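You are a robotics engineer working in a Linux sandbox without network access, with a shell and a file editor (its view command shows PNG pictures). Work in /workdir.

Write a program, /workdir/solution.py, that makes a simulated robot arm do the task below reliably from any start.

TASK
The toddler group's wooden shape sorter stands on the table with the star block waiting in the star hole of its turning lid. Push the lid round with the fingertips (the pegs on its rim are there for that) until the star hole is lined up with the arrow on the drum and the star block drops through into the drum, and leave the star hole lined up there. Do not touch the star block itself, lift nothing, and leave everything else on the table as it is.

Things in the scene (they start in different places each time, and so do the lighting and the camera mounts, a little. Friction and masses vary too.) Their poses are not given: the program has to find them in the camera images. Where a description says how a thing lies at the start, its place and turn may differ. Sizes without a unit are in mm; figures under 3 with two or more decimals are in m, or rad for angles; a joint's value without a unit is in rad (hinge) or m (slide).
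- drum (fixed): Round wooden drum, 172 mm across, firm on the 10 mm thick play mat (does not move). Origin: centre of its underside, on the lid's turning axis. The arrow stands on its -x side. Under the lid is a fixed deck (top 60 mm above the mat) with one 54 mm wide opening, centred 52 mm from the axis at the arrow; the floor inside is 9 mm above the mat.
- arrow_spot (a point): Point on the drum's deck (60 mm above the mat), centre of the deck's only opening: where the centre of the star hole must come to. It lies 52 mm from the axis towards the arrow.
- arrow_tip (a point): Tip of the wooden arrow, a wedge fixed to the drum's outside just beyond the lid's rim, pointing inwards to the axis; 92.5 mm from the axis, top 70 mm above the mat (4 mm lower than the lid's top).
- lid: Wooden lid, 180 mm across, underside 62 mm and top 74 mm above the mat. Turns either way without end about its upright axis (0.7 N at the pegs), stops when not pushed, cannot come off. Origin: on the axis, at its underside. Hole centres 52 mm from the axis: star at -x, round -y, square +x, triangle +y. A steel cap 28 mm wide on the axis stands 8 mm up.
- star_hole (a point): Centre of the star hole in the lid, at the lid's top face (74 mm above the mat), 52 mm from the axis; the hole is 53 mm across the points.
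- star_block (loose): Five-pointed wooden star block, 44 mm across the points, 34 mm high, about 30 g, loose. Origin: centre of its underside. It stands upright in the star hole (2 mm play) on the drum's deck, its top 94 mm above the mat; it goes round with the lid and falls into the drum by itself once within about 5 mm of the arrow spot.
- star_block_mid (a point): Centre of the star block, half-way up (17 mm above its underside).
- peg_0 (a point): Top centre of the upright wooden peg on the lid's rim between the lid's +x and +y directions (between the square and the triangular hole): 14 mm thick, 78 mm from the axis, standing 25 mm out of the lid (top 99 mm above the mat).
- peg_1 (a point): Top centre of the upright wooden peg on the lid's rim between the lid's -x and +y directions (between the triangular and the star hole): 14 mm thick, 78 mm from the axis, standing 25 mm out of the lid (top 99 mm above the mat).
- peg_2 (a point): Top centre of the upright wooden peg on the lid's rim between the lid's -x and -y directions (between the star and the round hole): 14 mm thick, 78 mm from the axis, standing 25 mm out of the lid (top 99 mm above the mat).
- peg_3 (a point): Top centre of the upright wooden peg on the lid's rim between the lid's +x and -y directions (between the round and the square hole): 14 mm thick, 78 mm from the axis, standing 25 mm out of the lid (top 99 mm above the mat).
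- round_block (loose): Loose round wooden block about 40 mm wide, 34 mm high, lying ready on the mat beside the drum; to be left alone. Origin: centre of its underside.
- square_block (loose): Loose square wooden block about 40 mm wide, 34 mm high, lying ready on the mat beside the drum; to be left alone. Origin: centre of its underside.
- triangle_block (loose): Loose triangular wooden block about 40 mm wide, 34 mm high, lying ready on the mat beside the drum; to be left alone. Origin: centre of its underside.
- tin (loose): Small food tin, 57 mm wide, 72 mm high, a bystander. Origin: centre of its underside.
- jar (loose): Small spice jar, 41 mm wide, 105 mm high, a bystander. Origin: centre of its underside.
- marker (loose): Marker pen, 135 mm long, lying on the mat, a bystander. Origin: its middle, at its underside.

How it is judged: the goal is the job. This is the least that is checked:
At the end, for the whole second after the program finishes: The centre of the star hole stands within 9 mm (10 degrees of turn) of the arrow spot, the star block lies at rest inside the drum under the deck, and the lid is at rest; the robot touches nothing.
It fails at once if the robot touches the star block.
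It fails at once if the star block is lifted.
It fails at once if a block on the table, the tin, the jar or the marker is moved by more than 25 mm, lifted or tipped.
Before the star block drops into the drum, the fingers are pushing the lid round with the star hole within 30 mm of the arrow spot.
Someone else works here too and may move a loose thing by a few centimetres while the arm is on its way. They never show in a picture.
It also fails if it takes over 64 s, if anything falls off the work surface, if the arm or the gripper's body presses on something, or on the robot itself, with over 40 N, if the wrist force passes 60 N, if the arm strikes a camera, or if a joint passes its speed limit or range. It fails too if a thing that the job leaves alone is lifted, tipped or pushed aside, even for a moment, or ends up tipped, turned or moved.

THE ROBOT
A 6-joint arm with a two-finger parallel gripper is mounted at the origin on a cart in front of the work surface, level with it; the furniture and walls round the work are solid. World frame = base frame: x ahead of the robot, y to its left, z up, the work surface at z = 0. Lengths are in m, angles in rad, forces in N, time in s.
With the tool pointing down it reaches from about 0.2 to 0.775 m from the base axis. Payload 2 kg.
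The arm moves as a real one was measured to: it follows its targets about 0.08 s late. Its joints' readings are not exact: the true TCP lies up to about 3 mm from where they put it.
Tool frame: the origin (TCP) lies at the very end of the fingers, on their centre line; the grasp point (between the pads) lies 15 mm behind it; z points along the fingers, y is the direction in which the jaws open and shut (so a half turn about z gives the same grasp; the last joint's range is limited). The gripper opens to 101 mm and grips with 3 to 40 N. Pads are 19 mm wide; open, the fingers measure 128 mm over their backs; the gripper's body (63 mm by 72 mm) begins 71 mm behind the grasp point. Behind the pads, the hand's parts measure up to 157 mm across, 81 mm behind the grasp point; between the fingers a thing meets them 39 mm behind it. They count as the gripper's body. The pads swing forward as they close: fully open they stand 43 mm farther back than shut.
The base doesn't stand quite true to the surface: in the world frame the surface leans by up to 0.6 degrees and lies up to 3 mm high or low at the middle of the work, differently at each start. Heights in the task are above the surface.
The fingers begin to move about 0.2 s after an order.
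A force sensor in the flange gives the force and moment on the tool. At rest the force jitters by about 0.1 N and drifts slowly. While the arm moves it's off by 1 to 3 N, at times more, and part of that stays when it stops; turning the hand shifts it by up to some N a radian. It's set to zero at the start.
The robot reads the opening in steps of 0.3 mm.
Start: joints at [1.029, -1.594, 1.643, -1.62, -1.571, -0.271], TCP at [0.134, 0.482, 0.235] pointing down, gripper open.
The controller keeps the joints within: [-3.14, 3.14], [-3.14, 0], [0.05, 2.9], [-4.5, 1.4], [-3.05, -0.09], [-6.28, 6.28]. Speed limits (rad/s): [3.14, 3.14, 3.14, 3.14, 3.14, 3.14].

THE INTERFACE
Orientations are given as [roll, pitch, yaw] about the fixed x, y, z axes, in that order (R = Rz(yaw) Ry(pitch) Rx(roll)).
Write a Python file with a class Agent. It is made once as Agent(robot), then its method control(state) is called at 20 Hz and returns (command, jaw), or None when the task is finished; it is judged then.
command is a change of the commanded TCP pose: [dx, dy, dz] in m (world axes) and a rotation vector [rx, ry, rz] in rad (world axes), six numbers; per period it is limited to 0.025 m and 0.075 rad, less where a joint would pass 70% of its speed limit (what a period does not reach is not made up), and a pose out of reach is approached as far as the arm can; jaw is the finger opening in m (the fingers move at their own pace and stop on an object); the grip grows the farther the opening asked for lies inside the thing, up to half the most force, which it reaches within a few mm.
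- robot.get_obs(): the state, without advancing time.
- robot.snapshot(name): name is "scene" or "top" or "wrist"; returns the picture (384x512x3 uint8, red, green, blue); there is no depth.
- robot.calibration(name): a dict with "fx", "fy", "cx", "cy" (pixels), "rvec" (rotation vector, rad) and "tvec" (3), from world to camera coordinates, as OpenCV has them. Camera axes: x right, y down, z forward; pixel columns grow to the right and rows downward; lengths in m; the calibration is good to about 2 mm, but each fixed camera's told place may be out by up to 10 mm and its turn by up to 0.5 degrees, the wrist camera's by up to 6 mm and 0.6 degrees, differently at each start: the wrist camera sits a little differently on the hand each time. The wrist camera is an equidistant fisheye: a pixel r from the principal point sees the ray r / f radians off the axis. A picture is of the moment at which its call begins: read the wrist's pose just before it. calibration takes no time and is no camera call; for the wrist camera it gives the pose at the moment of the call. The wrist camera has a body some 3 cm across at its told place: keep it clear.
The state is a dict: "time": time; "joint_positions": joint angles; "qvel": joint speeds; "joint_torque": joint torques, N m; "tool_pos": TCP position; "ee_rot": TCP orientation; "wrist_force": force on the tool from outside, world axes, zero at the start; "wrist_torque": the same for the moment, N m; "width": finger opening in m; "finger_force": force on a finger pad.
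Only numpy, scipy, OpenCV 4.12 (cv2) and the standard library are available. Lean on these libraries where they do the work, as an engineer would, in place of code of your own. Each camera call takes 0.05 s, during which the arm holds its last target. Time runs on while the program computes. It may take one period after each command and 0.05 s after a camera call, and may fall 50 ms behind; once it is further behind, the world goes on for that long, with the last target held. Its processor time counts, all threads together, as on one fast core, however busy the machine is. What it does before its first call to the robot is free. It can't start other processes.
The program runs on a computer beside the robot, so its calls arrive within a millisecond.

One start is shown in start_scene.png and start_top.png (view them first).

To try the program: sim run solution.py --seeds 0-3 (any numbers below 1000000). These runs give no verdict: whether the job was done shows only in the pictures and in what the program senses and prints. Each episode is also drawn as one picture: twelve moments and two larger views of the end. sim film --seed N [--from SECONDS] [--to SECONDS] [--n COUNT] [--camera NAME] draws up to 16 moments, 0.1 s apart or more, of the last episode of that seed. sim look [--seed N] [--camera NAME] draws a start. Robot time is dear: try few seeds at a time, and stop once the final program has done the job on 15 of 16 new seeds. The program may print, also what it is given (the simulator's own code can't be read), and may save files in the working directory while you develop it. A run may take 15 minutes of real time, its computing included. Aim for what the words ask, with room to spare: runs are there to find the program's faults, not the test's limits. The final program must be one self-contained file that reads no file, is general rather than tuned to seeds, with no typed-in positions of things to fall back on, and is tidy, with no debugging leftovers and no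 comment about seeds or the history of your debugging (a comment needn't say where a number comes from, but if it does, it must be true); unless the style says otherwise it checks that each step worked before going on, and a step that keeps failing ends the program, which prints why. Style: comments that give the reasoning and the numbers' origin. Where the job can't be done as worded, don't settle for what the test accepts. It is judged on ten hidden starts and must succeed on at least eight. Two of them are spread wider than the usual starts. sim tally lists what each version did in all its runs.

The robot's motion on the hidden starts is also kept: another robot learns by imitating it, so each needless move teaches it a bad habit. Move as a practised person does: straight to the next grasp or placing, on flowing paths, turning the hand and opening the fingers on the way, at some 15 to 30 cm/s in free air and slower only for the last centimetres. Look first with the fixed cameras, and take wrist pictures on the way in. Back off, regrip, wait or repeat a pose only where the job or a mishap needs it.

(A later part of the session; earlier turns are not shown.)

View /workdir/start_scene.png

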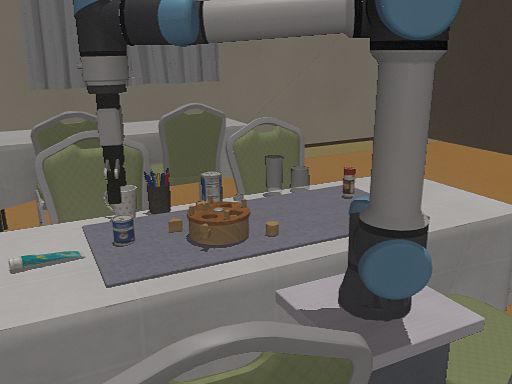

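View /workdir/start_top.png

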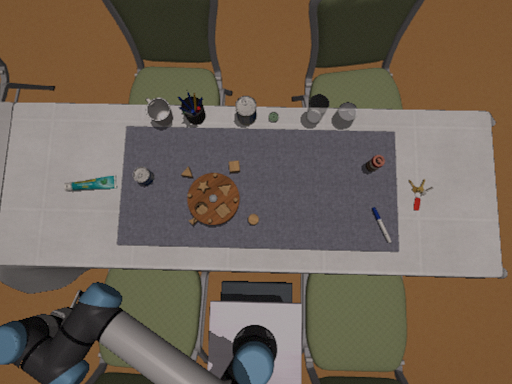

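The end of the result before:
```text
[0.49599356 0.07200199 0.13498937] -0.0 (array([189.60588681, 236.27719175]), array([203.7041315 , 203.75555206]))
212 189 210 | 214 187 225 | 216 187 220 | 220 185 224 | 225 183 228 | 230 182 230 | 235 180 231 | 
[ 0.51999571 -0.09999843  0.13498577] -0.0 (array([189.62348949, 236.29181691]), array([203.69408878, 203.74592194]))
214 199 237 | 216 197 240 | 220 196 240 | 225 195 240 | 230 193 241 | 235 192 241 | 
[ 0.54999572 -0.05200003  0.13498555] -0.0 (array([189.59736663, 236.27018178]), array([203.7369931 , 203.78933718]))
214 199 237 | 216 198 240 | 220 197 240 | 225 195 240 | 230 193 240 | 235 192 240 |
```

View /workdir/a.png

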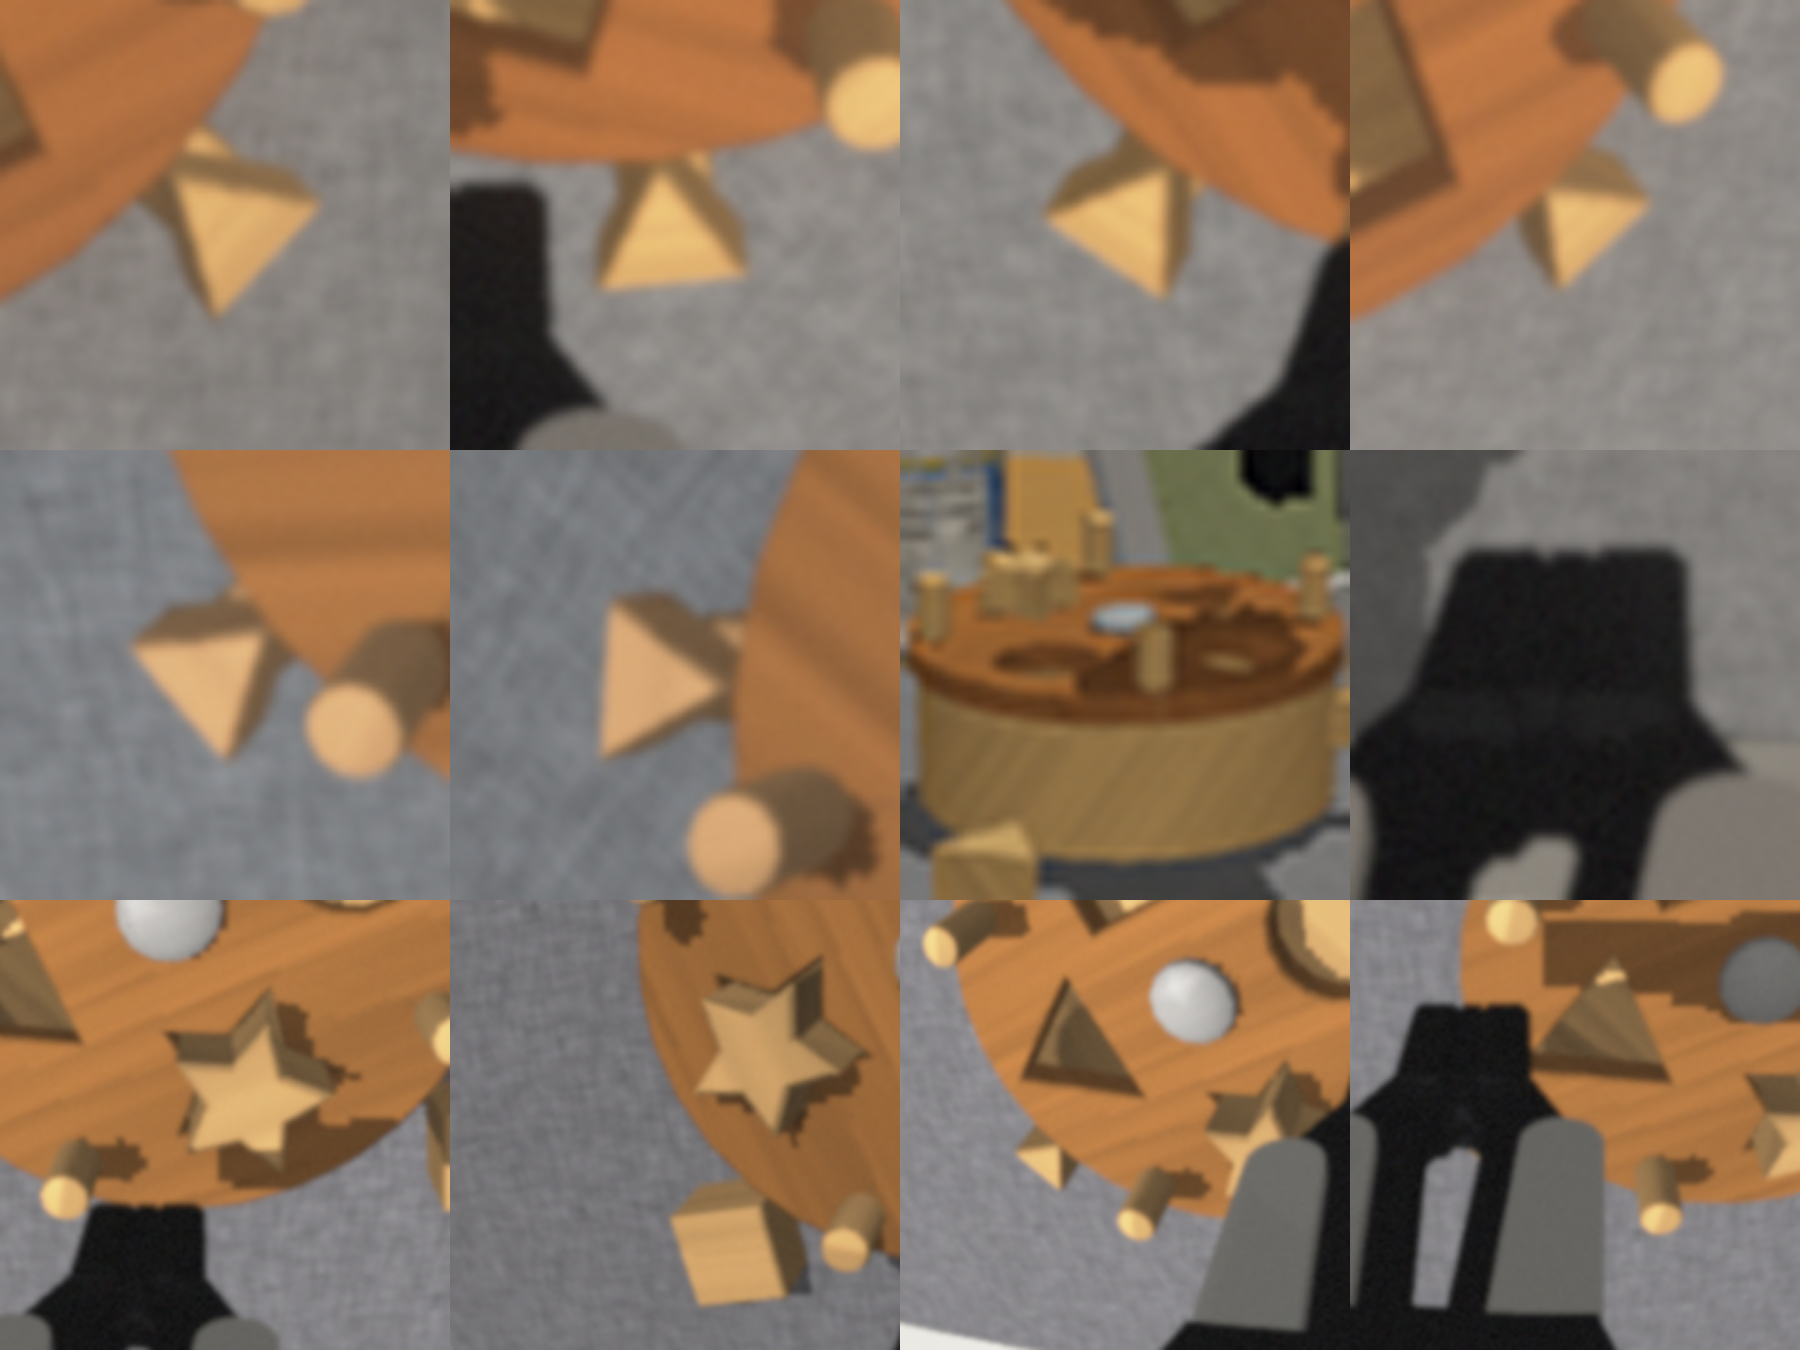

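```bash
cd /workdir; cat > vis0.py <<'E'
import pickle,glob,cv2,numpy as np
from scipy.spatial.transform import Rotation as Ro
from scipy.optimize import least_squares
L=[pickle.load(open(f,'rb')) for f in sorted(glob.glob('d/hov_*'))]
class View:
    def __init__(s,im,k,fish):
        s.k=k;s.fish=fish;s.R=Ro.from_rotvec(k['rvec']).as_matrix();s.o=-s.R.T@k['tvec'];f=im.astype('f4')+2;s.red=f[...,0]/f.sum(2);s.im=im
    def project(s,P):
        P=(P-s.o)@s.R.T;r=np.hypot(P[...,0],P[...,1]);q=np.arctan2(r,P[...,2])/r if s.fish else 1/P[...,2]
        return np.stack([P[...,0]*q*s.k['fx']+s.k['cx'],P[...,1]*q*s.k['fy']+s.k['cy']],-1).astype('f4')
    def sample(s,P,im=None): return cv2.remap(s.red if im is None else im,s.project(P),None,cv2.INTER_LINEAR,borderValue=float('nan'))
def grid(c,half,res,z,a=0):
    g=np.arange(-half,half+1e-9,res);X,Y=np.meshgrid(g,-g)
    return np.stack([c[0]+X*np.cos(a)-Y*np.sin(a),c[1]+X*np.sin(a)+Y*np.cos(a),0*X+z],-1)
def rim(v,c):
    a=np.linspace(0,2*np.pi,120,endpoint=False);n=np.stack([np.cos(a),np.sin(a),0*a],1);c=np.array(c)
    for L_ in (.025,.006,.003,.003):
        p=c+.09*n;p[:,2]-=.012*(((v.o-p)*n).sum(1)>0)
        t=np.linspace(-L_,L_,61);S=cv2.GaussianBlur(v.sample(p[:,None]+n[:,None]*t[:,None]),(0,0),2,sigmaY=.01)
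        g=-np.gradient(S,axis=1);ok=np.isfinite(g).all(1);d=t[np.nan_to_num(g).argmax(1)]
        J=np.c_[n[:,:2],((p-v.o)*n).sum(1)/(v.o[2]-p[:,2])]
        c+=least_squares(lambda x:(J@x-d)[ok],np.zeros(3),loss='cauchy',f_scale=L_/10).x
    return c
if __name__=='__main__':
  out=[]
  for l in L:
    c0=l[2][1]['tool_pos']+[.078,0,0];c0[2]=.084
    A=[];b=[];row=[]
    for i in (2,3,4,5,7,9):
        n,st,k,im=l[i];v=View(im,k,True);c=rim(v,c0);print(c.round(4))
        R=Ro.from_euler('xyz',st['ee_rot']).as_matrix();A.append(np.c_[np.eye(2),R[:2,:2]]);b.append(c[:2])
        if i in(4,9): row.append(v.sample(grid(c,.125,.0004,c[2]),im))
    x=np.linalg.lstsq(np.vstack(A),np.hstack(b),rcond=None)[0];print('fit',x.round(4),(np.vstack(A)@x-np.hstack(b)).round(4))
    out.append(np.vstack(row))
  cv2.imwrite('a.png',np.hstack(out)[:,:,::-1])
E
python3 vis0.py
```

View /workdir/a.png

```text
[0.5802 0.0602 0.0836]
[0.5803 0.0602 0.0842]
[0.5796 0.0578 0.0843]
[0.581  0.0556 0.0845]
[0.5801 0.0609 0.0849]
[0.5801 0.06   0.0853]
fit [ 0.5829  0.0584 -0.0028 -0.002 ] [ 0.      0.0001 -0.0002  0.0001 -0.      0.      0.     -0.      0.0001
 -0.0006  0.0001  0.0004]
[ 0.5892 -0.1028  0.0879]
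[ 0.5894 -0.1033  0.0884]
[ 0.5925 -0.1046  0.0884]
[ 0.5957 -0.1033  0.0887]
[ 0.5892 -0.1028  0.0899]
[ 0.589  -0.1039  0.0875]
fit [ 0.5925 -0.1    -0.0033  0.0032] [ 0.0001 -0.0004 -0.0002  0.0001 -0.0001 -0.      0.      0.      0.
 -0.0004  0.0002  0.0007]
[ 0.6147 -0.0596  0.083 ]
[ 0.6147 -0.0589  0.0831]
[ 0.6192 -0.0606  0.0832]
[ 0.6234 -0.0587  0.0828]
[ 0.6143 -0.0568  0.0817]
[ 0.6137 -0.0588  0.0837]
fit [ 0.619  -0.0541 -0.0046  0.0045] [-0.0003  0.0011 -0.0003  0.0003 -0.0002  0.0001  0.0001  0.      0.0001
 -0.0017  0.0007  0.0002]
```

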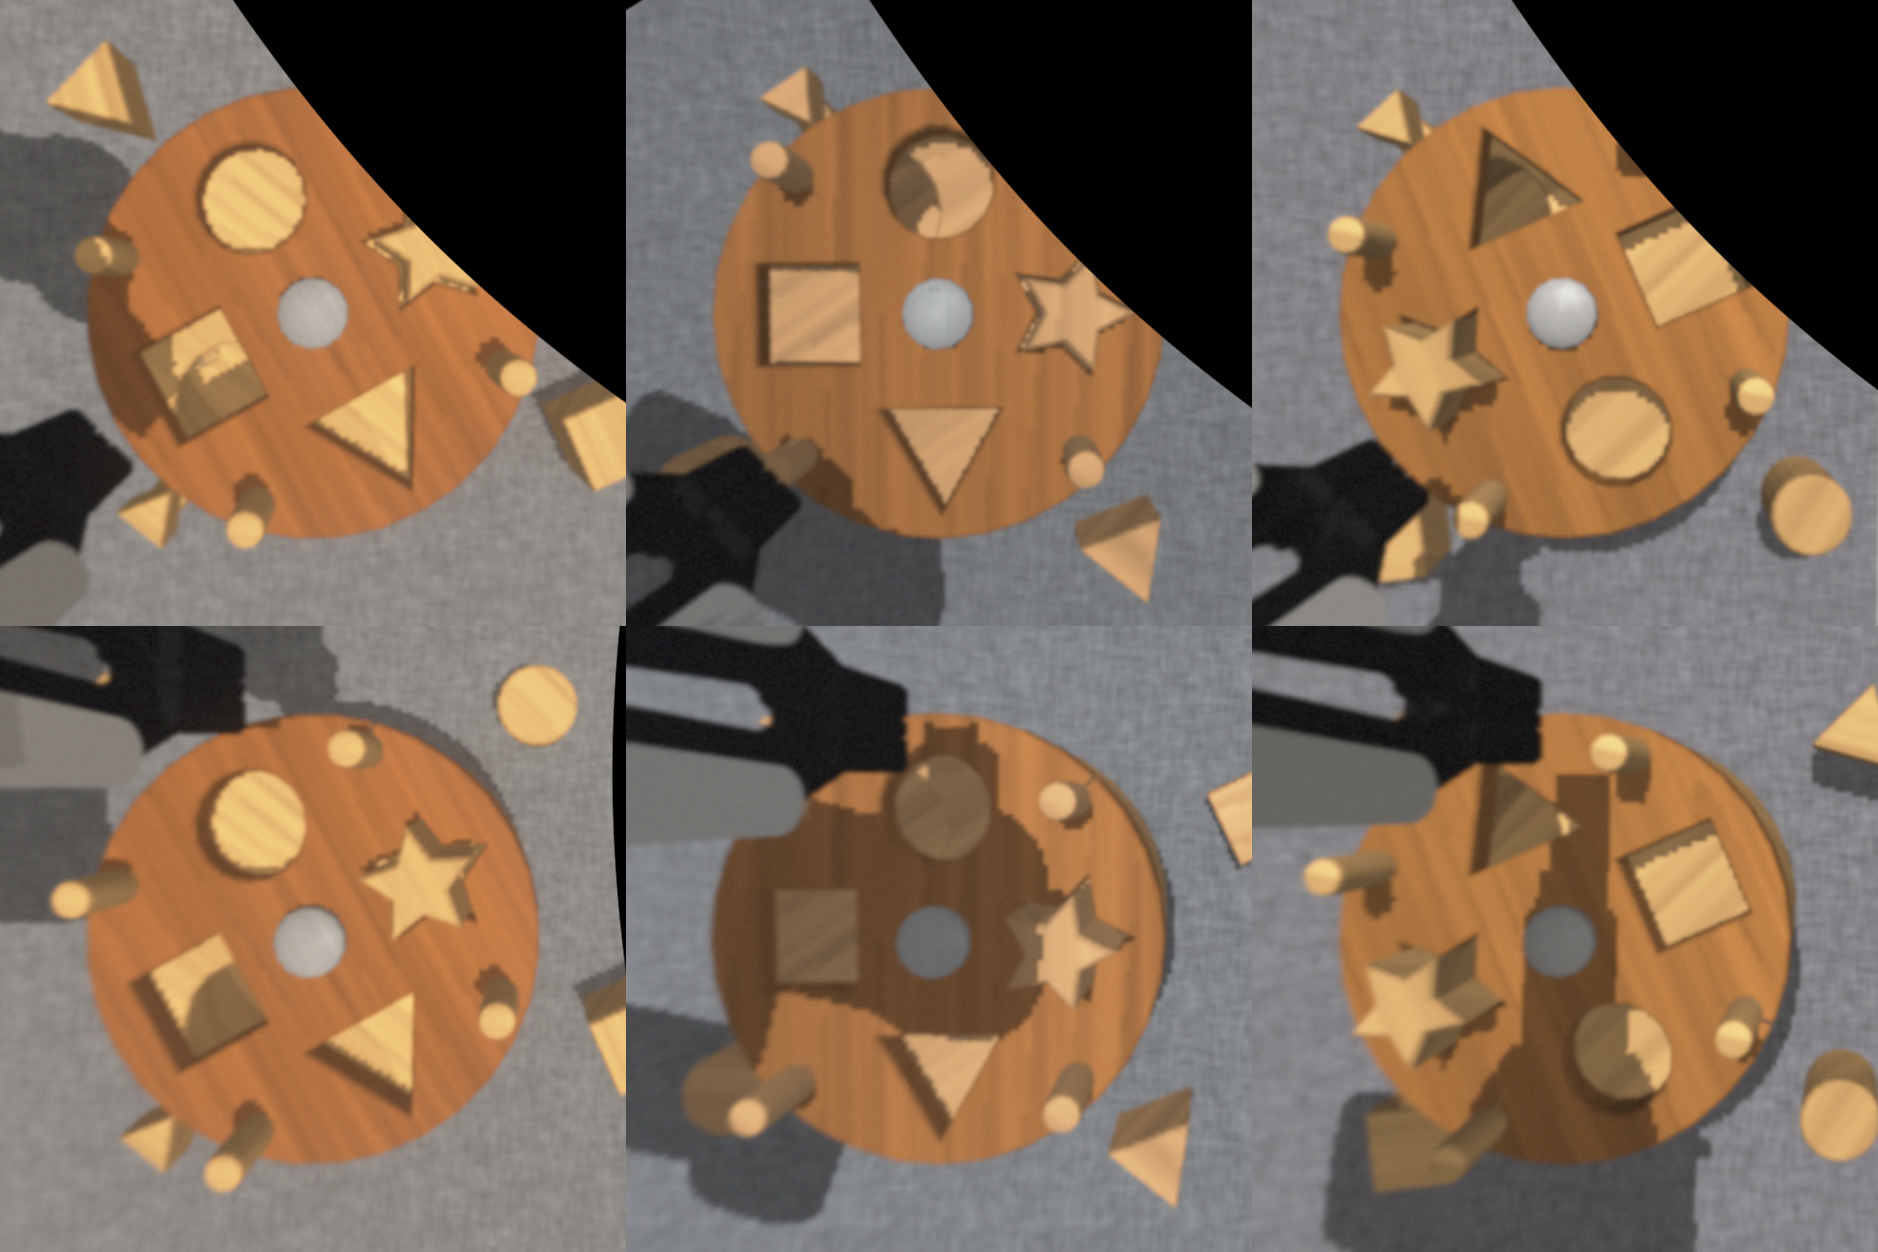

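```bash
cd /workdir; cat > solution.py <<'E'
"""Turn a shape sorter's lid by one of its pegs until the star block drops in.

The top camera finds the lid, its turn and the arrow. The hand shuts on its way
there, comes down behind a peg and pushes it round in one arc, turning with the
lid so that the flat side of the fingertips stays square to the peg. Wrist
pictures taken on the move correct the landing place and the end of the arc.

Lengths are in m, angles in rad. The lid's angle is the direction of the star
hole from the axis, so the job is done when it equals the arrow's angle.
"""
from dataclasses import dataclass

import cv2
import numpy as np
from scipy.ndimage import gaussian_filter1d
from scipy.optimize import least_squares
from scipy.spatial.transform import Rotation

DEG = np.pi / 180
DT = 0.05

# The sorter, from the task's description. Heights count from the lid's top.
LID_TOP = 0.084             # over the table: 10 mm of mat and 74 mm
LID_RADIUS = 0.090
LID_THICKNESS = 0.012
CAP_RADIUS = 0.014
HOLE_CIRCLE = 0.052
PEG_CIRCLE = 0.078
PEG_RADIUS = 0.007
PEG_HEIGHT = 0.025
STAR_HEIGHT = 0.020         # of the block while it waits in its hole
ARROW_TOP = -0.004
# Not in the description: measured in wrist pictures, like the holes' sizes below.
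ARROW_BOTTOM = -0.026
ARROW = np.array([[0.0925, 0], [0.112, -0.0115], [0.112, 0.0115]])

# The shut hand, in the tool frame. The outlines, as the wrist camera sees them,
# were measured in its pictures.
PAD_HALF_WIDTH = 0.0095
FINGERTIP = np.array([[0.0095, -0.0135, -0.022], [0.0075, -0.0125, 0],
                      [0.0075, 0.0125, 0], [0.0095, 0.0135, -0.022]])
HAND = np.array([[0.0095, side * y, -z] for side in (-1, 1)
                 for y, z in ((0.0135, 0), (0.027, 0.04), (0.045, 0.14))])

PUSH_HEIGHT = 0.012         # half-way up the peg: equal room for error either way
CLEAR_HEIGHT = PEG_HEIGHT + 0.020   # lowest flight until the wrist has seen the lid
LEAVE_HEIGHT = PEG_HEIGHT + 0.045
RUN_UP = 0.016 / PEG_CIRCLE         # land 16 mm behind the peg
CONTACT = PAD_HALF_WIDTH + PEG_RADIUS   # TCP to the axis of the peg it pushes
REACH = 0.75                # 25 mm short of the arm's limit
WRIST_RANGE = 5.9           # of the last joint's 6.28

FLIGHT_SPEED = 0.28
FLIGHT_RAMP = 0.7           # s to gain or lose that speed
FLIGHT_TURN_RATE = 1.2      # the controller allows 1.5 rad/s
TOUCH_RATE = 0.55           # meets the peg at 4 cm/s, so the lid is not knocked ahead
PUSH_RATE = 1.2             # 9 cm/s at the peg
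PUSH_ACCEL = 2.0
BRAKE_GAIN = 3.0            # rate per rad left: slow at the end, so the block can fall
CREEP_RATE = 0.1

# The block falls within 5 mm (5.5 degrees) of the spot and lags the hole by 2 mm.
ALIGNED = 2 * DEG
ROCK = 4 * DEG              # how far past the spot to go if the block hangs
SLIP = 8 * DEG              # a peg 11 mm from where the fingers hold it is not held
FORCE_LIMIT = 12.0          # N; the lid takes 0.7 and the sensor errs by about 3
ATTEMPTS = 4


class Mishap(Exception):
    """A step did not work; the message says how."""


def wrap(angle):
    return (angle + np.pi) % (2 * np.pi) - np.pi


def unit(angle):
    """Horizontal unit vector(s) at the given angle(s)."""
    return np.stack([np.cos(angle), np.sin(angle), np.zeros_like(angle)], -1)


def ease(t, duration, ramp):
    """Share of a move done at time t, with smooth ramps round a steady speed."""
    ramp = min(ramp, duration / 2)
    t = np.clip(t, 0, duration)

    def ramped(s):
        s_in = np.clip(s, 0, ramp)
        return (s_in - ramp / np.pi * np.sin(np.pi * s_in / ramp)) / 2 + max(s - ramp, 0)

    return (ramped(t) - ramped(t - duration + ramp)) / (duration - ramp)


# ------------------------------------------------------------------ the model

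def outline(direction, corners, radii, turn=0.0):
    """Regular polygon or star on the hole circle, counter-clockwise, in the lid's frame."""
    angles = direction + turn + np.arange(corners) * 2 * np.pi / corners
    return HOLE_CIRCLE * unit(direction) + np.resize(radii, corners)[:, None] * unit(angles)


def edge_points(polygon, spacing):
    """Points along a counter-clockwise polygon, off its corners, and outward normals."""
    points, normals = [], []
    for start, side in zip(polygon, np.roll(polygon, -1, 0) - polygon):
        length = np.linalg.norm(side)
        count = max(1, int(length / spacing))
        points += [start + side * share for share in np.arange(1, count + 1) / (count + 1)]
        normals += [np.array([side[1], -side[0], 0]) / length] * count
    return np.array(points), np.array(normals)


STAR_HOLE = outline(0.0, 10, [0.0265, 0.0135])
STAR_BLOCK = outline(0.0, 10, [0.022, 0.011])
OTHER_HOLES = [outline(90 * DEG, 36, [0.0225]),
               outline(180 * DEG, 4, [0.0297], 45 * DEG),
               outline(270 * DEG, 3, [0.029])]


def lid_edges():
    """The lid's edges, normals pointing out of its wood, and which belong to holes.

    The star hole is left out, as the block hides it.
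    """
    rim = unit(np.arange(0, 360, 3) * DEG)
    holes = [edge_points(hole, 0.004) for hole in OTHER_HOLES]
    points = np.vstack([LID_RADIUS * rim] + [p for p, _ in holes])
    normals = np.vstack([rim] + [-n for _, n in holes])
    return points, normals, np.arange(len(points)) >= len(rim)


def hole_pattern(points):
    """1 for those of the points (lid's frame) that lie in a hole, else 0."""
    holes = [hole[:, :2].astype(np.float32) for hole in [STAR_HOLE] + OTHER_HOLES]
    inside = [any(cv2.pointPolygonTest(hole, tuple(p[:2]), False) > 0 for hole in holes)
              for p in points.reshape(-1, 3)]
    return np.reshape(inside, points.shape[:-1]).astype(float)


def square_grid(half):
    steps = np.arange(-round(half / GRID), round(half / GRID) + 1) * GRID
    return np.stack(np.meshgrid(steps, steps, [0.0], indexing="ij"), -1)[:, :, 0]


GRID = 0.003                # about a pixel of the top camera
DISC_DISTANCE = np.linalg.norm(square_grid(0.105), axis=-1)
DISC = ((DISC_DISTANCE < LID_RADIUS) & (DISC_DISTANCE > CAP_RADIUS)).astype(np.float32)
TURNS = np.arange(0, 360, 2) * DEG
HOLE_RINGS = np.arange(0.028, 0.077, 0.002)[:, None, None] * unit(TURNS)
HOLE_PATTERN = hole_pattern(HOLE_RINGS)
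EDGES, EDGE_NORMALS, IS_HOLE_EDGE = lid_edges()


@dataclass
class Lid:
    centre: np.ndarray      # of its top face
    angle: float

    def turned(self, vectors):
        return Rotation.from_euler("z", self.angle).apply(vectors)

    def placed(self, points, height=0.0):
        return self.centre + self.turned(points) + [0, 0, height]


# --------------------------------------------------------------------- vision

class View:
    """A picture with its camera, reduced to redness: red / (red + green + blue).

    Redness does not change in shadow. It is about 0.33 on the mat and the cap,
    0.43 on pale wood (deck, blocks, pegs, arrow) and 0.52 on the lid. It is NaN
    where nothing can be seen.
    """

    def __init__(self, picture, calibration, fisheye):
        self.fisheye = fisheye
        self.focal = np.array([calibration["fx"], calibration["fy"]])
        self.principal = np.array([calibration["cx"], calibration["cy"]])
        self.axes = Rotation.from_rotvec(calibration["rvec"]).as_matrix()
        self.origin = -self.axes.T @ calibration["tvec"]
        colours = picture.astype(np.float32) + 2    # keeps black from dividing by zero
        self.brightness = colours[..., 0] + colours[..., 1] + colours[..., 2]
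        self.redness = colours[..., 0] / self.brightness

    def project(self, points):
        rays = (points - self.origin) @ self.axes.T
        off_axis = np.hypot(rays[..., 0], rays[..., 1]) + 1e-12
        scale = np.arctan2(off_axis, rays[..., 2]) / off_axis if self.fisheye else 1 / rays[..., 2]
        return (rays[..., :2] * scale[..., None] * self.focal + self.principal).astype(np.float32)

    def sample(self, points):
        """Redness at a 2-D array of world points."""
        return cv2.remap(self.redness, self.project(points), None, cv2.INTER_LINEAR,
                         borderValue=float("nan"))

    def pixel_size(self, point):
        return np.linalg.norm(point - self.origin) / self.focal[0]

    def mask(self, polygon, grow=0):
        """The pixels a world polygon covers, grown by so many pixels."""
        corners = [np.round(self.project(polygon) * 16).astype(np.int32)]
        mask = cv2.fillPoly(np.zeros(self.redness.shape, np.uint8), corners, 1, shift=4)
        if grow:
            cv2.polylines(mask, corners, True, 1, 2 * grow, shift=4)
        return mask

    def edge_offsets(self, points, normals, span):
        """How far along each normal redness falls most steeply; NaN if it doesn't.

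        Also returns which of the points are in view.
        """
        pixel = self.pixel_size(points.mean(0))
        span = max(span, 2.5 * pixel)
        offsets, step = np.linspace(-span, span, 61, retstep=True)
        profiles = self.sample(points[:, None] + normals[:, None] * offsets[:, None])
        seen = np.isfinite(profiles).all(1)
        fall = -gaussian_filter1d(np.nan_to_num(profiles), max(0.8 * pixel / step, 1),
                                  order=1, mode="nearest")
        # The weakest edge, lid to pale wood, is a fall of some 0.07.
        found = seen & (profiles[:, :20].mean(1) - profiles[:, -20:].mean(1) > 0.02)
        return np.where(found, offsets[fall.argmax(1)], np.nan), seen


def fingertip_shift(view, brightest, fingertip):
    """Pixels by which the black fingertips show away from where the calibration puts them."""
    u, v = view.project(fingertip[1:3].mean(0)).astype(int)
    search = 24             # px; 6 mm and 0.6 degrees of mount error make up to 18
    template = 1 - view.mask(fingertip)[v - 10:v + 20, u - 34:u + 34].astype(np.float32)
    window = brightest[v - 10 - search:v + 20 + search, u - 34 - search:u + 34 + search]
    # The fingers' three colours sum to about 60; all well above that is background.
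    scores = cv2.matchTemplate(np.clip(window, 60, 130), template, cv2.TM_CCOEFF_NORMED)
    _, score, _, place = cv2.minMaxLoc(scores)
    return np.array(place) - search if score > 0.7 else None


def search_lid(view, middle, half):
    """Rough pose of the lid in a square about `middle`, by correlation."""
    grid = middle + square_grid(half + 0.105)
    flat = np.nan_to_num(view.sample(grid), nan=0.42)   # unseen: between mat and lid
    _, _, _, (col, row) = cv2.minMaxLoc(cv2.matchTemplate(flat, DISC, cv2.TM_CCOEFF_NORMED))
    centre = grid[row + len(DISC) // 2, col + len(DISC) // 2]
    return centre


def search_turn(view, centre):
    """The lid's angle to within a few degrees: where the holes' pattern fits best."""
    rings = view.sample(centre + HOLE_RINGS)
    seen = np.isfinite(rings)
    if seen.mean() < 0.5:
        return None
    pale = -rings[seen]
    scores = [np.corrcoef(np.roll(HOLE_PATTERN, k, 1)[seen], pale)[0, 1] for k in range(len(TURNS))]
    return TURNS[np.argmax(scores)]


def fit_edges(view, lid, spans, use_holes):
    """Refine a lid pose on its edges. Returns it and the share of edges that agree."""
    for span in spans:
        points, normals = lid.placed(EDGES), lid.turned(EDGE_NORMALS)
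        # A wall facing the camera has the lid's colour, so that edge shows at its foot.
        facing = ((view.origin - points) * normals).sum(1) > 0
        points[facing, 2] -= LID_THICKNESS
        offsets, seen = view.edge_offsets(points, normals, span)
        seen &= use_holes | ~IS_HOLE_EDGE
        found = seen & np.isfinite(offsets)
        if found.sum() < 40:
            return lid, 0.0
        # Each edge's shift along its normal per unit of x, y, height and turn.
        sight = points - view.origin
        slopes = np.c_[normals[:, :2], (sight * normals).sum(1) / -sight[:, 2],
                       np.cross(points - lid.centre, normals)[:, 2]][found]
        # The top camera is too far off to judge height, and the rim tells no turn.
        free = np.array([True, True, view.fisheye, use_holes])
        pixel = view.pixel_size(lid.centre)
        fit = least_squares(lambda x: slopes[:, free] @ x - offsets[found], np.zeros(free.sum()),
                            lambda x: slopes[:, free], loss="cauchy", x_scale="jac",
                            f_scale=max(span / 6, pixel / 3), max_nfev=8, gtol=None)
        change = np.zeros(4)
        change[free] = fit.x
        lid = Lid(lid.centre + change[:3], lid.angle + change[3])
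    agrees = np.zeros(len(EDGES), bool)
    agrees[found] = np.abs(fit.fun) < max(0.001, pixel / 2)
    judged = seen & (IS_HOLE_EDGE == use_holes)
    return lid, agrees[judged].sum() / max(judged.sum(), 40)


def find_lid(view, middle, half):
    """The lid's pose, if it lies within `half` of `middle` and enough of it shows."""
    lid, _ = fit_edges(view, Lid(search_lid(view, middle, half), 0.0), (0.012, 0.005), False)
    lid.angle = search_turn(view, lid.centre)
    if lid.angle is None:
        return None
    lid, agreement = fit_edges(view, lid, (0.005, 0.003, 0.003), True)
    return lid if agreement > 0.6 else None


def search_arrow(view, centre):
    """The arrow's rough angle: wood just off the rim, with bare mat to both sides."""
    radii = np.arange(0.097, 0.110, 0.002)[:, None, None]
    ring = view.sample(centre + [0, 0, ARROW_TOP] + radii * unit(TURNS)).mean(0)
    ring = gaussian_filter1d(ring, 1, mode="wrap")
    # The arrow is 12 degrees wide; 12 degrees (6 steps) from its middle there is mat.
    return TURNS[np.nanargmax(ring - np.maximum(np.roll(ring, 6), np.roll(ring, -6)))]


def fit_arrow(view, centre, angle):
    """Refine the arrow's angle on its outline against the mat; None if it doesn't show."""
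    for span in (0.006, 0.003, 0.003):
        wedge = Lid(centre, angle)
        corners = np.c_[ARROW, np.zeros(3)]
        top, bottom = wedge.placed(corners, ARROW_TOP), wedge.placed(corners, ARROW_BOTTOM)
        # Slide the lower corners along their lines of sight up to the top's level.
        lift = (top[0, 2] - view.origin[2]) / (bottom[0, 2] - view.origin[2])
        both = np.vstack([top, view.origin + (bottom - view.origin) * lift])
        hull = cv2.convexHull(both[:, :2].astype(np.float32), returnPoints=False)[:, 0]
        points, normals = edge_points(both[hull], 0.0015)
        levers = np.cross(points - centre, normals)[:, 2]
        # Only flanks tell the angle, and only those clear of the lid and the bracket.
        useful = (np.abs(levers) > 0.05) & (np.linalg.norm(points - centre, axis=1) > 0.098)
        offsets, _ = view.edge_offsets(points, normals, span)
        turns = offsets / np.where(useful, levers, np.nan)
        flanks = [turns[np.isfinite(turns) & (side * levers > 0)] for side in (-1, 1)]
        if min(map(len, flanks)) < 3:
            return None
        left, right = map(np.median, flanks)
        angle += (left + right) / 2
    # Flanks that disagree belong to something of another width, such as a peg or a block.
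    return angle if abs(left - right) < 2 * DEG else None


def star_stands(view, lid):
    """Whether the star block still stands in the lid; None if the picture can't tell.

    Seen aslant, a standing block hides a patch of the lid's top and of the hole's
    far wall. Once it has dropped, that patch has the lid's colour.
    """
    block = np.max([view.mask(lid.placed(STAR_BLOCK, height))
                    for height in np.linspace(0, STAR_HEIGHT, 5)], 0)
    through = view.mask(lid.placed(STAR_HOLE), 1) & view.mask(lid.placed(STAR_HOLE, -LID_THICKNESS), 1)
    patch = view.redness[(cv2.erode(block, np.ones((3, 3), np.uint8)) > 0) & (through == 0)]
    patch = patch[np.isfinite(patch)]
    if len(patch) < 50:
        return None
    rings = view.sample(lid.placed(HOLE_RINGS.reshape(-1, 3)).reshape(HOLE_RINGS.shape))
    pale, dark = (np.nanmedian(rings[HOLE_PATTERN == k]) for k in (1, 0))
    return np.mean(patch < (pale + dark) / 2) > 0.3


# --------------------------------------------------------------------- motion

@dataclass
class Stroke:
    """One push: which way round, by which peg, and how the hand's yaw is wound."""
    way: int                # +1 counter-clockwise, -1 clockwise
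    peg: float              # the peg's angle less the lid's
    winding: float = 0.0    # whole turns added to the hand's yaw

    def pose(self, centre, angle):
        """[x, y, z, yaw] of fingertips that touch the peg when the lid is at `angle`.

        The tool's x axis points along the push: the two pads side by side then make
        a face 27 mm wide, and the wrist camera sees the peg ahead of it.
        """
        yaw = angle + self.peg + self.way * np.pi / 2
        place = centre + PEG_CIRCLE * unit(angle + self.peg) - CONTACT * unit(yaw)
        return np.r_[place + [0, 0, PUSH_HEIGHT], yaw + self.winding]

    def angle_at(self, centre, place):
        """The lid's angle that goes with the TCP being at `place`."""
        x, y = (place - centre)[:2]
        return np.arctan2(y, x) + self.way * np.arctan2(CONTACT, PEG_CIRCLE) - self.peg


def choose_stroke(lid, goal, pose, last_joint):
    """The push that is quickest to get to and keeps within the arm's range."""
    way = 1 if goal > lid.angle else -1
    angles = np.linspace(lid.angle - way * RUN_UP, goal, 20)
    options = []
    # Not the peg 45 degrees ahead of the star: the fingers would come within 6 mm
    # of the block. Behind any other they stay some 30 mm from it.
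    for peg in way * DEG * np.array([-45, -135, 135]):
        stroke = Stroke(way, peg)
        turn = stroke.pose(lid.centre, angles[0])[3] - pose[3]
        stroke.winding = wrap(turn) - turn
        path = np.array([stroke.pose(lid.centre, angle) for angle in angles])
        # Pointing down, the last joint follows the arm's swing less the hand's yaw.
        swing = np.arctan2(path[:, 1], path[:, 0]) - np.arctan2(pose[1], pose[0])
        joint = last_joint + swing - (path[:, 3] - pose[3])
        excess = (max(0, np.hypot(path[:, 0], path[:, 1]).max() - REACH) / 0.01
                  + max(0, np.abs(joint).max() - WRIST_RANGE) / 0.1)
        seconds = (np.linalg.norm((path[0] - pose)[:2]) / FLIGHT_SPEED
                   + abs(wrap(turn)) / FLIGHT_TURN_RATE)
        options.append((seconds + 3 * excess, stroke))
    return min(options, key=lambda option: option[0])[1]


class Agent:
    """The steps are generators that yield one [x, y, z, yaw] target per period."""

    def __init__(self, robot):
        self.robot = robot
        self.state = None
        self.target = None          # the pose commanded so far
        self.lid = None             # latest sighting, its angle counted on without wrapping
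        self.arrow = None
        self.standing = None        # whether the star block stood in the latest sighting
        self.aim = None             # the lid's centre, smoothed in two stages
        self.brightest = 0.0        # per pixel over all wrist pictures: only the hand stays dark
        self.steps = self.job()

    def control(self, state):
        self.state = state
        if self.target is None:
            self.target = np.r_[state["tool_pos"], state["ee_rot"][2]]
        pose = next(self.steps, None)
        if pose is None:
            return None
        # Stay inside the controller's limits, so that self.target remains its target.
        step = pose - self.target
        step /= max(1, np.linalg.norm(step[:3]) / 0.02, abs(step[3]) / 0.074)
        self.target = self.target + step
        return [*step[:3], 0.0, 0.0, step[3]], 0.0

    def job(self):
        try:
            yield from self.survey()
        except Mishap as mishap:
            print(f"Stopped: {mishap}.")
            return
        overshoot = 0.0
        for _ in range(ATTEMPTS):
            goal = self.lid.angle + wrap(self.arrow - self.lid.angle)
            self.arrow = goal
            stroke = choose_stroke(self.lid, goal + overshoot, self.target,
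                                   self.state["joint_positions"][5])
            try:
                angle, rate = yield from self.approach(stroke)
                yield from self.push(stroke, angle, rate)
                trouble = None
            except Mishap as mishap:
                trouble = str(mishap)
            yield from self.leave(stroke)
            verdict = self.verdict()
            if verdict is None:
                print(f"Done: the star block is in, the hole "
                      f"{abs(self.arrow - self.lid.angle) / DEG:.1f} degrees from the arrow.")
                return
            print(f"Not done yet: {trouble or verdict}.")
        print(f"Stopped after {ATTEMPTS} attempts: {trouble or verdict}.")

    # -- looking

    def survey(self):
        """Find the lid and the arrow from above, anywhere ahead within the arm's reach."""
        for _ in range(3):
            view = View(self.robot.snapshot("top"), self.robot.calibration("top"), False)
            self.lid = find_lid(view, np.array([REACH / 2, 0, LID_TOP]), REACH * 0.6)
            if self.lid is not None:
                self.arrow = fit_arrow(view, self.lid.centre, search_arrow(view, self.lid.centre))
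                if self.arrow is not None:
                    return
            yield self.target
        raise Mishap("the top camera shows no " + ("lid" if self.lid is None else "arrow"))

    def wrist_view(self):
        """A wrist picture, the hand masked out and the camera's mount error taken off."""
        state, calibration = self.robot.get_obs(), self.robot.calibration("wrist")
        view = View(self.robot.snapshot("wrist"), calibration, True)
        tool = Rotation.from_euler("xyz", state["ee_rot"])
        self.brightest = np.maximum(self.brightest, view.brightness)
        shift = fingertip_shift(view, self.brightest, state["tool_pos"] + tool.apply(FINGERTIP))
        if shift is not None:
            # The lid is then measured against the very fingertips that are to push it.
            view.origin = view.origin - shift @ view.axes[:2] * view.pixel_size(state["tool_pos"])
        hand = state["tool_pos"] + tool.apply(HAND[[0, 1, 2, 5, 4, 3]])
        view.redness[view.mask(hand, 8) > 0] = np.nan
        return view, state["tool_pos"]

    def look(self):
        """Update lid, arrow and block from a wrist picture.

        Returns where the TCP was in that picture, or None if the lid did not show.
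        """
        view, place = self.wrist_view()
        lid = find_lid(view, self.lid.centre, 0.036)    # the cameras' errors added up
        if lid is None:
            return None
        arrow = fit_arrow(view, lid.centre, self.arrow)
        if arrow is not None:
            self.arrow = arrow
        self.standing = star_stands(view, lid)
        # Picture and table each give the height to some 3 mm, so take their mean.
        lid.centre[2] = (lid.centre[2] + LID_TOP) / 2
        lid.angle = self.lid.angle + wrap(lid.angle - self.lid.angle)
        self.lid = lid
        return place

    def verdict(self):
        """What is still wrong, or None if the job is done."""
        if self.look() is None:
            return "the wrist camera does not show the lid"
        error = abs(self.arrow - self.lid.angle)
        if error > ALIGNED:
            return f"the star hole is {error / DEG:.1f} degrees from the arrow"
        if self.standing is None:
            return "the star hole is hidden"
        return "the star block has not dropped" if self.standing else None

    # -- moving

    def steer(self):
        """The lid's centre to steer by: new sightings fade in over some 0.3 s."""
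        self.aim[0] += 0.4 * (self.lid.centre - self.aim[0])
        self.aim[1] += 0.4 * (self.aim[0] - self.aim[1])
        return self.aim[1]

    def check_force(self, rest, doing):
        force = np.linalg.norm(self.state["wrist_force"] - rest)
        if force > FORCE_LIMIT:
            raise Mishap(f"met {force:.0f} N while {doing}")

    def approach(self, stroke):
        """Fly to the lid and curve down behind the peg; returns the arc's angle and rate."""
        self.aim = np.array([self.lid.centre] * 2)
        start, rest = self.target, self.state["wrist_force"]
        seen_angle = self.lid.angle
        way_to_go = stroke.pose(self.lid.centre, seen_angle - stroke.way * RUN_UP) - start
        flight = FLIGHT_RAMP + max(np.linalg.norm(way_to_go[:2]) / FLIGHT_SPEED,
                                   abs(way_to_go[3]) / FLIGHT_TURN_RATE, 0.3)
        # The descent overlaps the flight, but ends later: the fingers pass the pegs'
        # tops only when they are over the landing place.
        descent = 0.6 + abs(way_to_go[2]) / 0.14
        landing = flight + 0.5
        looks = [flight - 0.85, flight - 0.45]
        sighted, misses, t, travel, rate = False, 0, 0.0, 0.0, 0.0
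        while t < landing:
            self.check_force(rest, "coming down to the lid")
            if looks and t >= looks[0]:
                looks.pop(0)
                sighted |= self.look() is not None
            centre = self.steer()
            seen_angle += 0.3 * (self.lid.angle - seen_angle)
            lag = (np.linalg.norm(centre - self.lid.centre)
                   + PEG_CIRCLE * abs(seen_angle - self.lid.angle))
            low = self.target[2] < centre[2] + CLEAR_HEIGHT
            if low and not sighted:
                sighted, misses = self.look() is not None, misses + 1
                if not sighted and misses == 3:
                    raise Mishap("the wrist camera does not show the lid")
            elif not (low and lag > 0.004):
                t += DT
                if t > landing - 0.3:       # the arc begins as the descent runs out
                    rate = min(TOUCH_RATE, rate + PUSH_ACCEL * DT)
                    travel += rate * DT
            angle = seen_angle + stroke.way * (travel - RUN_UP)
            across = ease(t, flight, FLIGHT_RAMP)
            down = ease(t - landing + descent, descent, 0.6)
            yield start + (stroke.pose(centre, angle) - start) * [across, across, down, across]
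        if self.state["width"] > 0.003:
            raise Mishap("the fingers did not shut")
        return angle, rate

    def push(self, stroke, angle, rate):
        """Push the peg round until the star hole is at the arrow and the block is in."""
        way, rest = stroke.way, self.state["wrist_force"]
        touch = self.lid.angle
        lead = 0.0          # how far the lid is seen to be ahead of where the fingers should hold it
        past = 0.0          # how far beyond the arrow to go
        looks = [50 * DEG, 12 * DEG]    # of turn left
        for _ in range(3):
            while (left := way * (self.arrow - lead - angle) + past) > 1e-4:
                self.check_force(rest, "pushing the lid")
                pushing = way * (angle - touch) > 5 * DEG
                if pushing and looks and left < looks[0]:
                    looks = [mark for mark in looks if mark < left]
                    lead = self.measure_lead(stroke, lead)
                rate = min(rate + PUSH_ACCEL * DT, PUSH_RATE if pushing else TOUCH_RATE,
                           max(CREEP_RATE, BRAKE_GAIN * left))
                angle += way * min(rate * DT, left)
                yield stroke.pose(self.steer(), angle)
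            for _ in range(3):      # the arm's lag and the block's fall
                yield self.target
            lead = self.measure_lead(stroke, lead)
            short = way * (self.arrow - self.lid.angle)
            if short < ALIGNED / 2:
                if not self.standing or past:
                    return
                past = ROCK

    def measure_lead(self, stroke, lead):
        place = self.look()
        if place is None:
            return lead
        lead = wrap(self.lid.angle - stroke.angle_at(self.lid.centre, place))
        if abs(lead) > SLIP:
            raise Mishap("the lid does not follow the fingers")
        return lead

    def leave(self, stroke):
        """Ease back off the peg, so as not to drag it, while rising clear."""
        start = self.target
        back = np.r_[-0.008 * unit(start[3]), 0]
        up = np.array([0, 0, max(0, self.lid.centre[2] + LEAVE_HEIGHT - start[2]), 0])
        for t in np.arange(1, 16) * DT:
            yield start + back * ease(t, 0.3, 0.15) + up * ease(t - 0.05, 0.7, 0.35)
E
cat > off.py <<'E'
import pickle,glob,cv2,numpy as np,time
import solution as S
from solution import *
def margins(view,c):
    rings=view.sample(c+HOLE_RINGS);seen=np.isfinite(rings)
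    sc=np.array([np.corrcoef(np.roll(HOLE_PATTERN,k,1)[seen],-rings[seen])[0,1] for k in range(180)])
    k=sc.argmax();return round(seen.mean(),2),sc[k].round(2),np.roll(sc,-k)[15:-15].max().round(2)
def draw(im,v,lid,ar,f=3):
    im=cv2.resize(im,None,fx=f,fy=f,interpolation=cv2.INTER_CUBIC)
    def pl(P,c): cv2.polylines(im,[((v.project(P)+.5)*f*16-8).astype('i4')],True,c,1,cv2.LINE_AA,4)
    for h in OTHER_HOLES+[STAR_HOLE,EDGES[:120]]: pl(lid.placed(h),(0,255,0))
    pl(lid.placed(STAR_BLOCK,STAR_HEIGHT),(0,0,255))
    if ar is not None:
      for z in (ARROW_TOP,ARROW_BOTTOM): pl(Lid(lid.centre,ar).placed(np.c_[ARROW,np.zeros(3)],z),(0,0,255))
    return im
class Fake:
    def __init__(s,l): s.l=l;s.i=0
    def get_obs(s): return s.l[s.i][1]
    def calibration(s,n): return s.l[s.i][2]
    def snapshot(s,n): return s.l[s.i][3]
if __name__=='__main__':
  for f in sorted(glob.glob('d/start_*')):
    k,im=pickle.load(open(f,'rb'))['top'];t=time.process_time();v=View(im,k,False)
    lid=find_lid(v,np.array([REACH/2,0,LID_TOP]),.45);a0=search_arrow(v,lid.centre);a=fit_arrow(v,lid.centre,a0);t=time.process_time()-t
    print(lid.centre.round(4),round(lid.angle/DEG,1),round(a0/DEG),a and round(a/DEG,1),margins(v,lid.centre),fit_edges(v,lid,(.003,),True)[1].round(2),round(t,3))
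  ims=[]
  for f in sorted(glob.glob('d/hov_*')):
    l=pickle.load(open(f,'rb'));r=Fake(l);A=Agent(r);list(A.survey());print('top',A.lid.centre.round(4),round(A.lid.angle/DEG,1),round(A.arrow/DEG,1));a0=A.arrow
    for r.i in (2,3,4,5,7,9):
        t=time.process_time();p=A.look();t=time.process_time()-t
        v,_=A.wrist_view();lid=find_lid(v,A.lid.centre,.036)
        if lid is None: print('none');continue
        a=fit_arrow(v,lid.centre,a0)
        print(lid.centre.round(4),round(lid.angle/DEG,1),a and round(a/DEG,1),A.standing,margins(v,lid.centre),fit_edges(v,lid,(.003,),True)[1].round(2),round(t,3))
        if r.i in(4,7):
            im=l[r.i][3].copy();im[np.isnan(v.redness),2]=120;ims.append(draw(im,v,lid,a,2)[:,:900])
  cv2.imwrite('a.png',np.vstack([np.hstack(ims[i:i+2]) for i in (0,2)])[:,:,::-1])
E
OMP_NUM_THREADS=1 python3 off.py
```

View /workdir/a.png

```text
[ 0.5738 -0.1261  0.084 ] 285.5 188 None (np.float64(1.0), np.float64(0.91), np.float64(0.72)) 0.94 0.042
[ 0.6284 -0.0517  0.084 ] 203.6 134 133.4 (np.float64(1.0), np.float64(0.89), np.float64(0.72)) 0.96 0.034
[ 0.5988 -0.1003  0.084 ] 0.6 126 124.8 (np.float64(1.0), np.float64(0.9), np.float64(0.73)) 0.94 0.039
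[0.576  0.0718 0.084 ] 28.9 230 None (np.float64(1.0), np.float64(0.9), np.float64(0.73)) 0.98 0.036
[0.5842 0.0797 0.084 ] 223.4 158 None (np.float64(1.0), np.float64(0.88), np.float64(0.69)) 0.96 0.04
[0.6102 0.0285 0.084 ] 303.7 166 None (np.float64(1.0), np.float64(0.9), np.float64(0.72)) 0.96 0.035
[ 0.5131 -0.004   0.084 ] 231.8 134 None (np.float64(1.0), np.float64(0.89), np.float64(0.69)) 0.97 0.039
[0.4877 0.1787 0.084 ] 47.4 152 149.3 (np.float64(1.0), np.float64(0.89), np.float64(0.72)) 0.9 0.039
Traceback (most recent call last):
  File "/workdir/off.py", line 28, in <module>
    l=pickle.load(open(f,'rb'));r=Fake(l);A=Agent(r);list(A.survey());print('top',A.lid.centre.round(4),round(A.lid.angle/DEG,1),round(A.arrow/DEG,1));a0=A.arrow
                                                     ~~~~^^^^^^^^^^^^
  File "/workdir/solution.py", line 465, in survey
    raise Mishap("the top camera shows no " + ("lid" if self.lid is None else "arrow"))
solution.Mishap: the top camera shows no arrow
```

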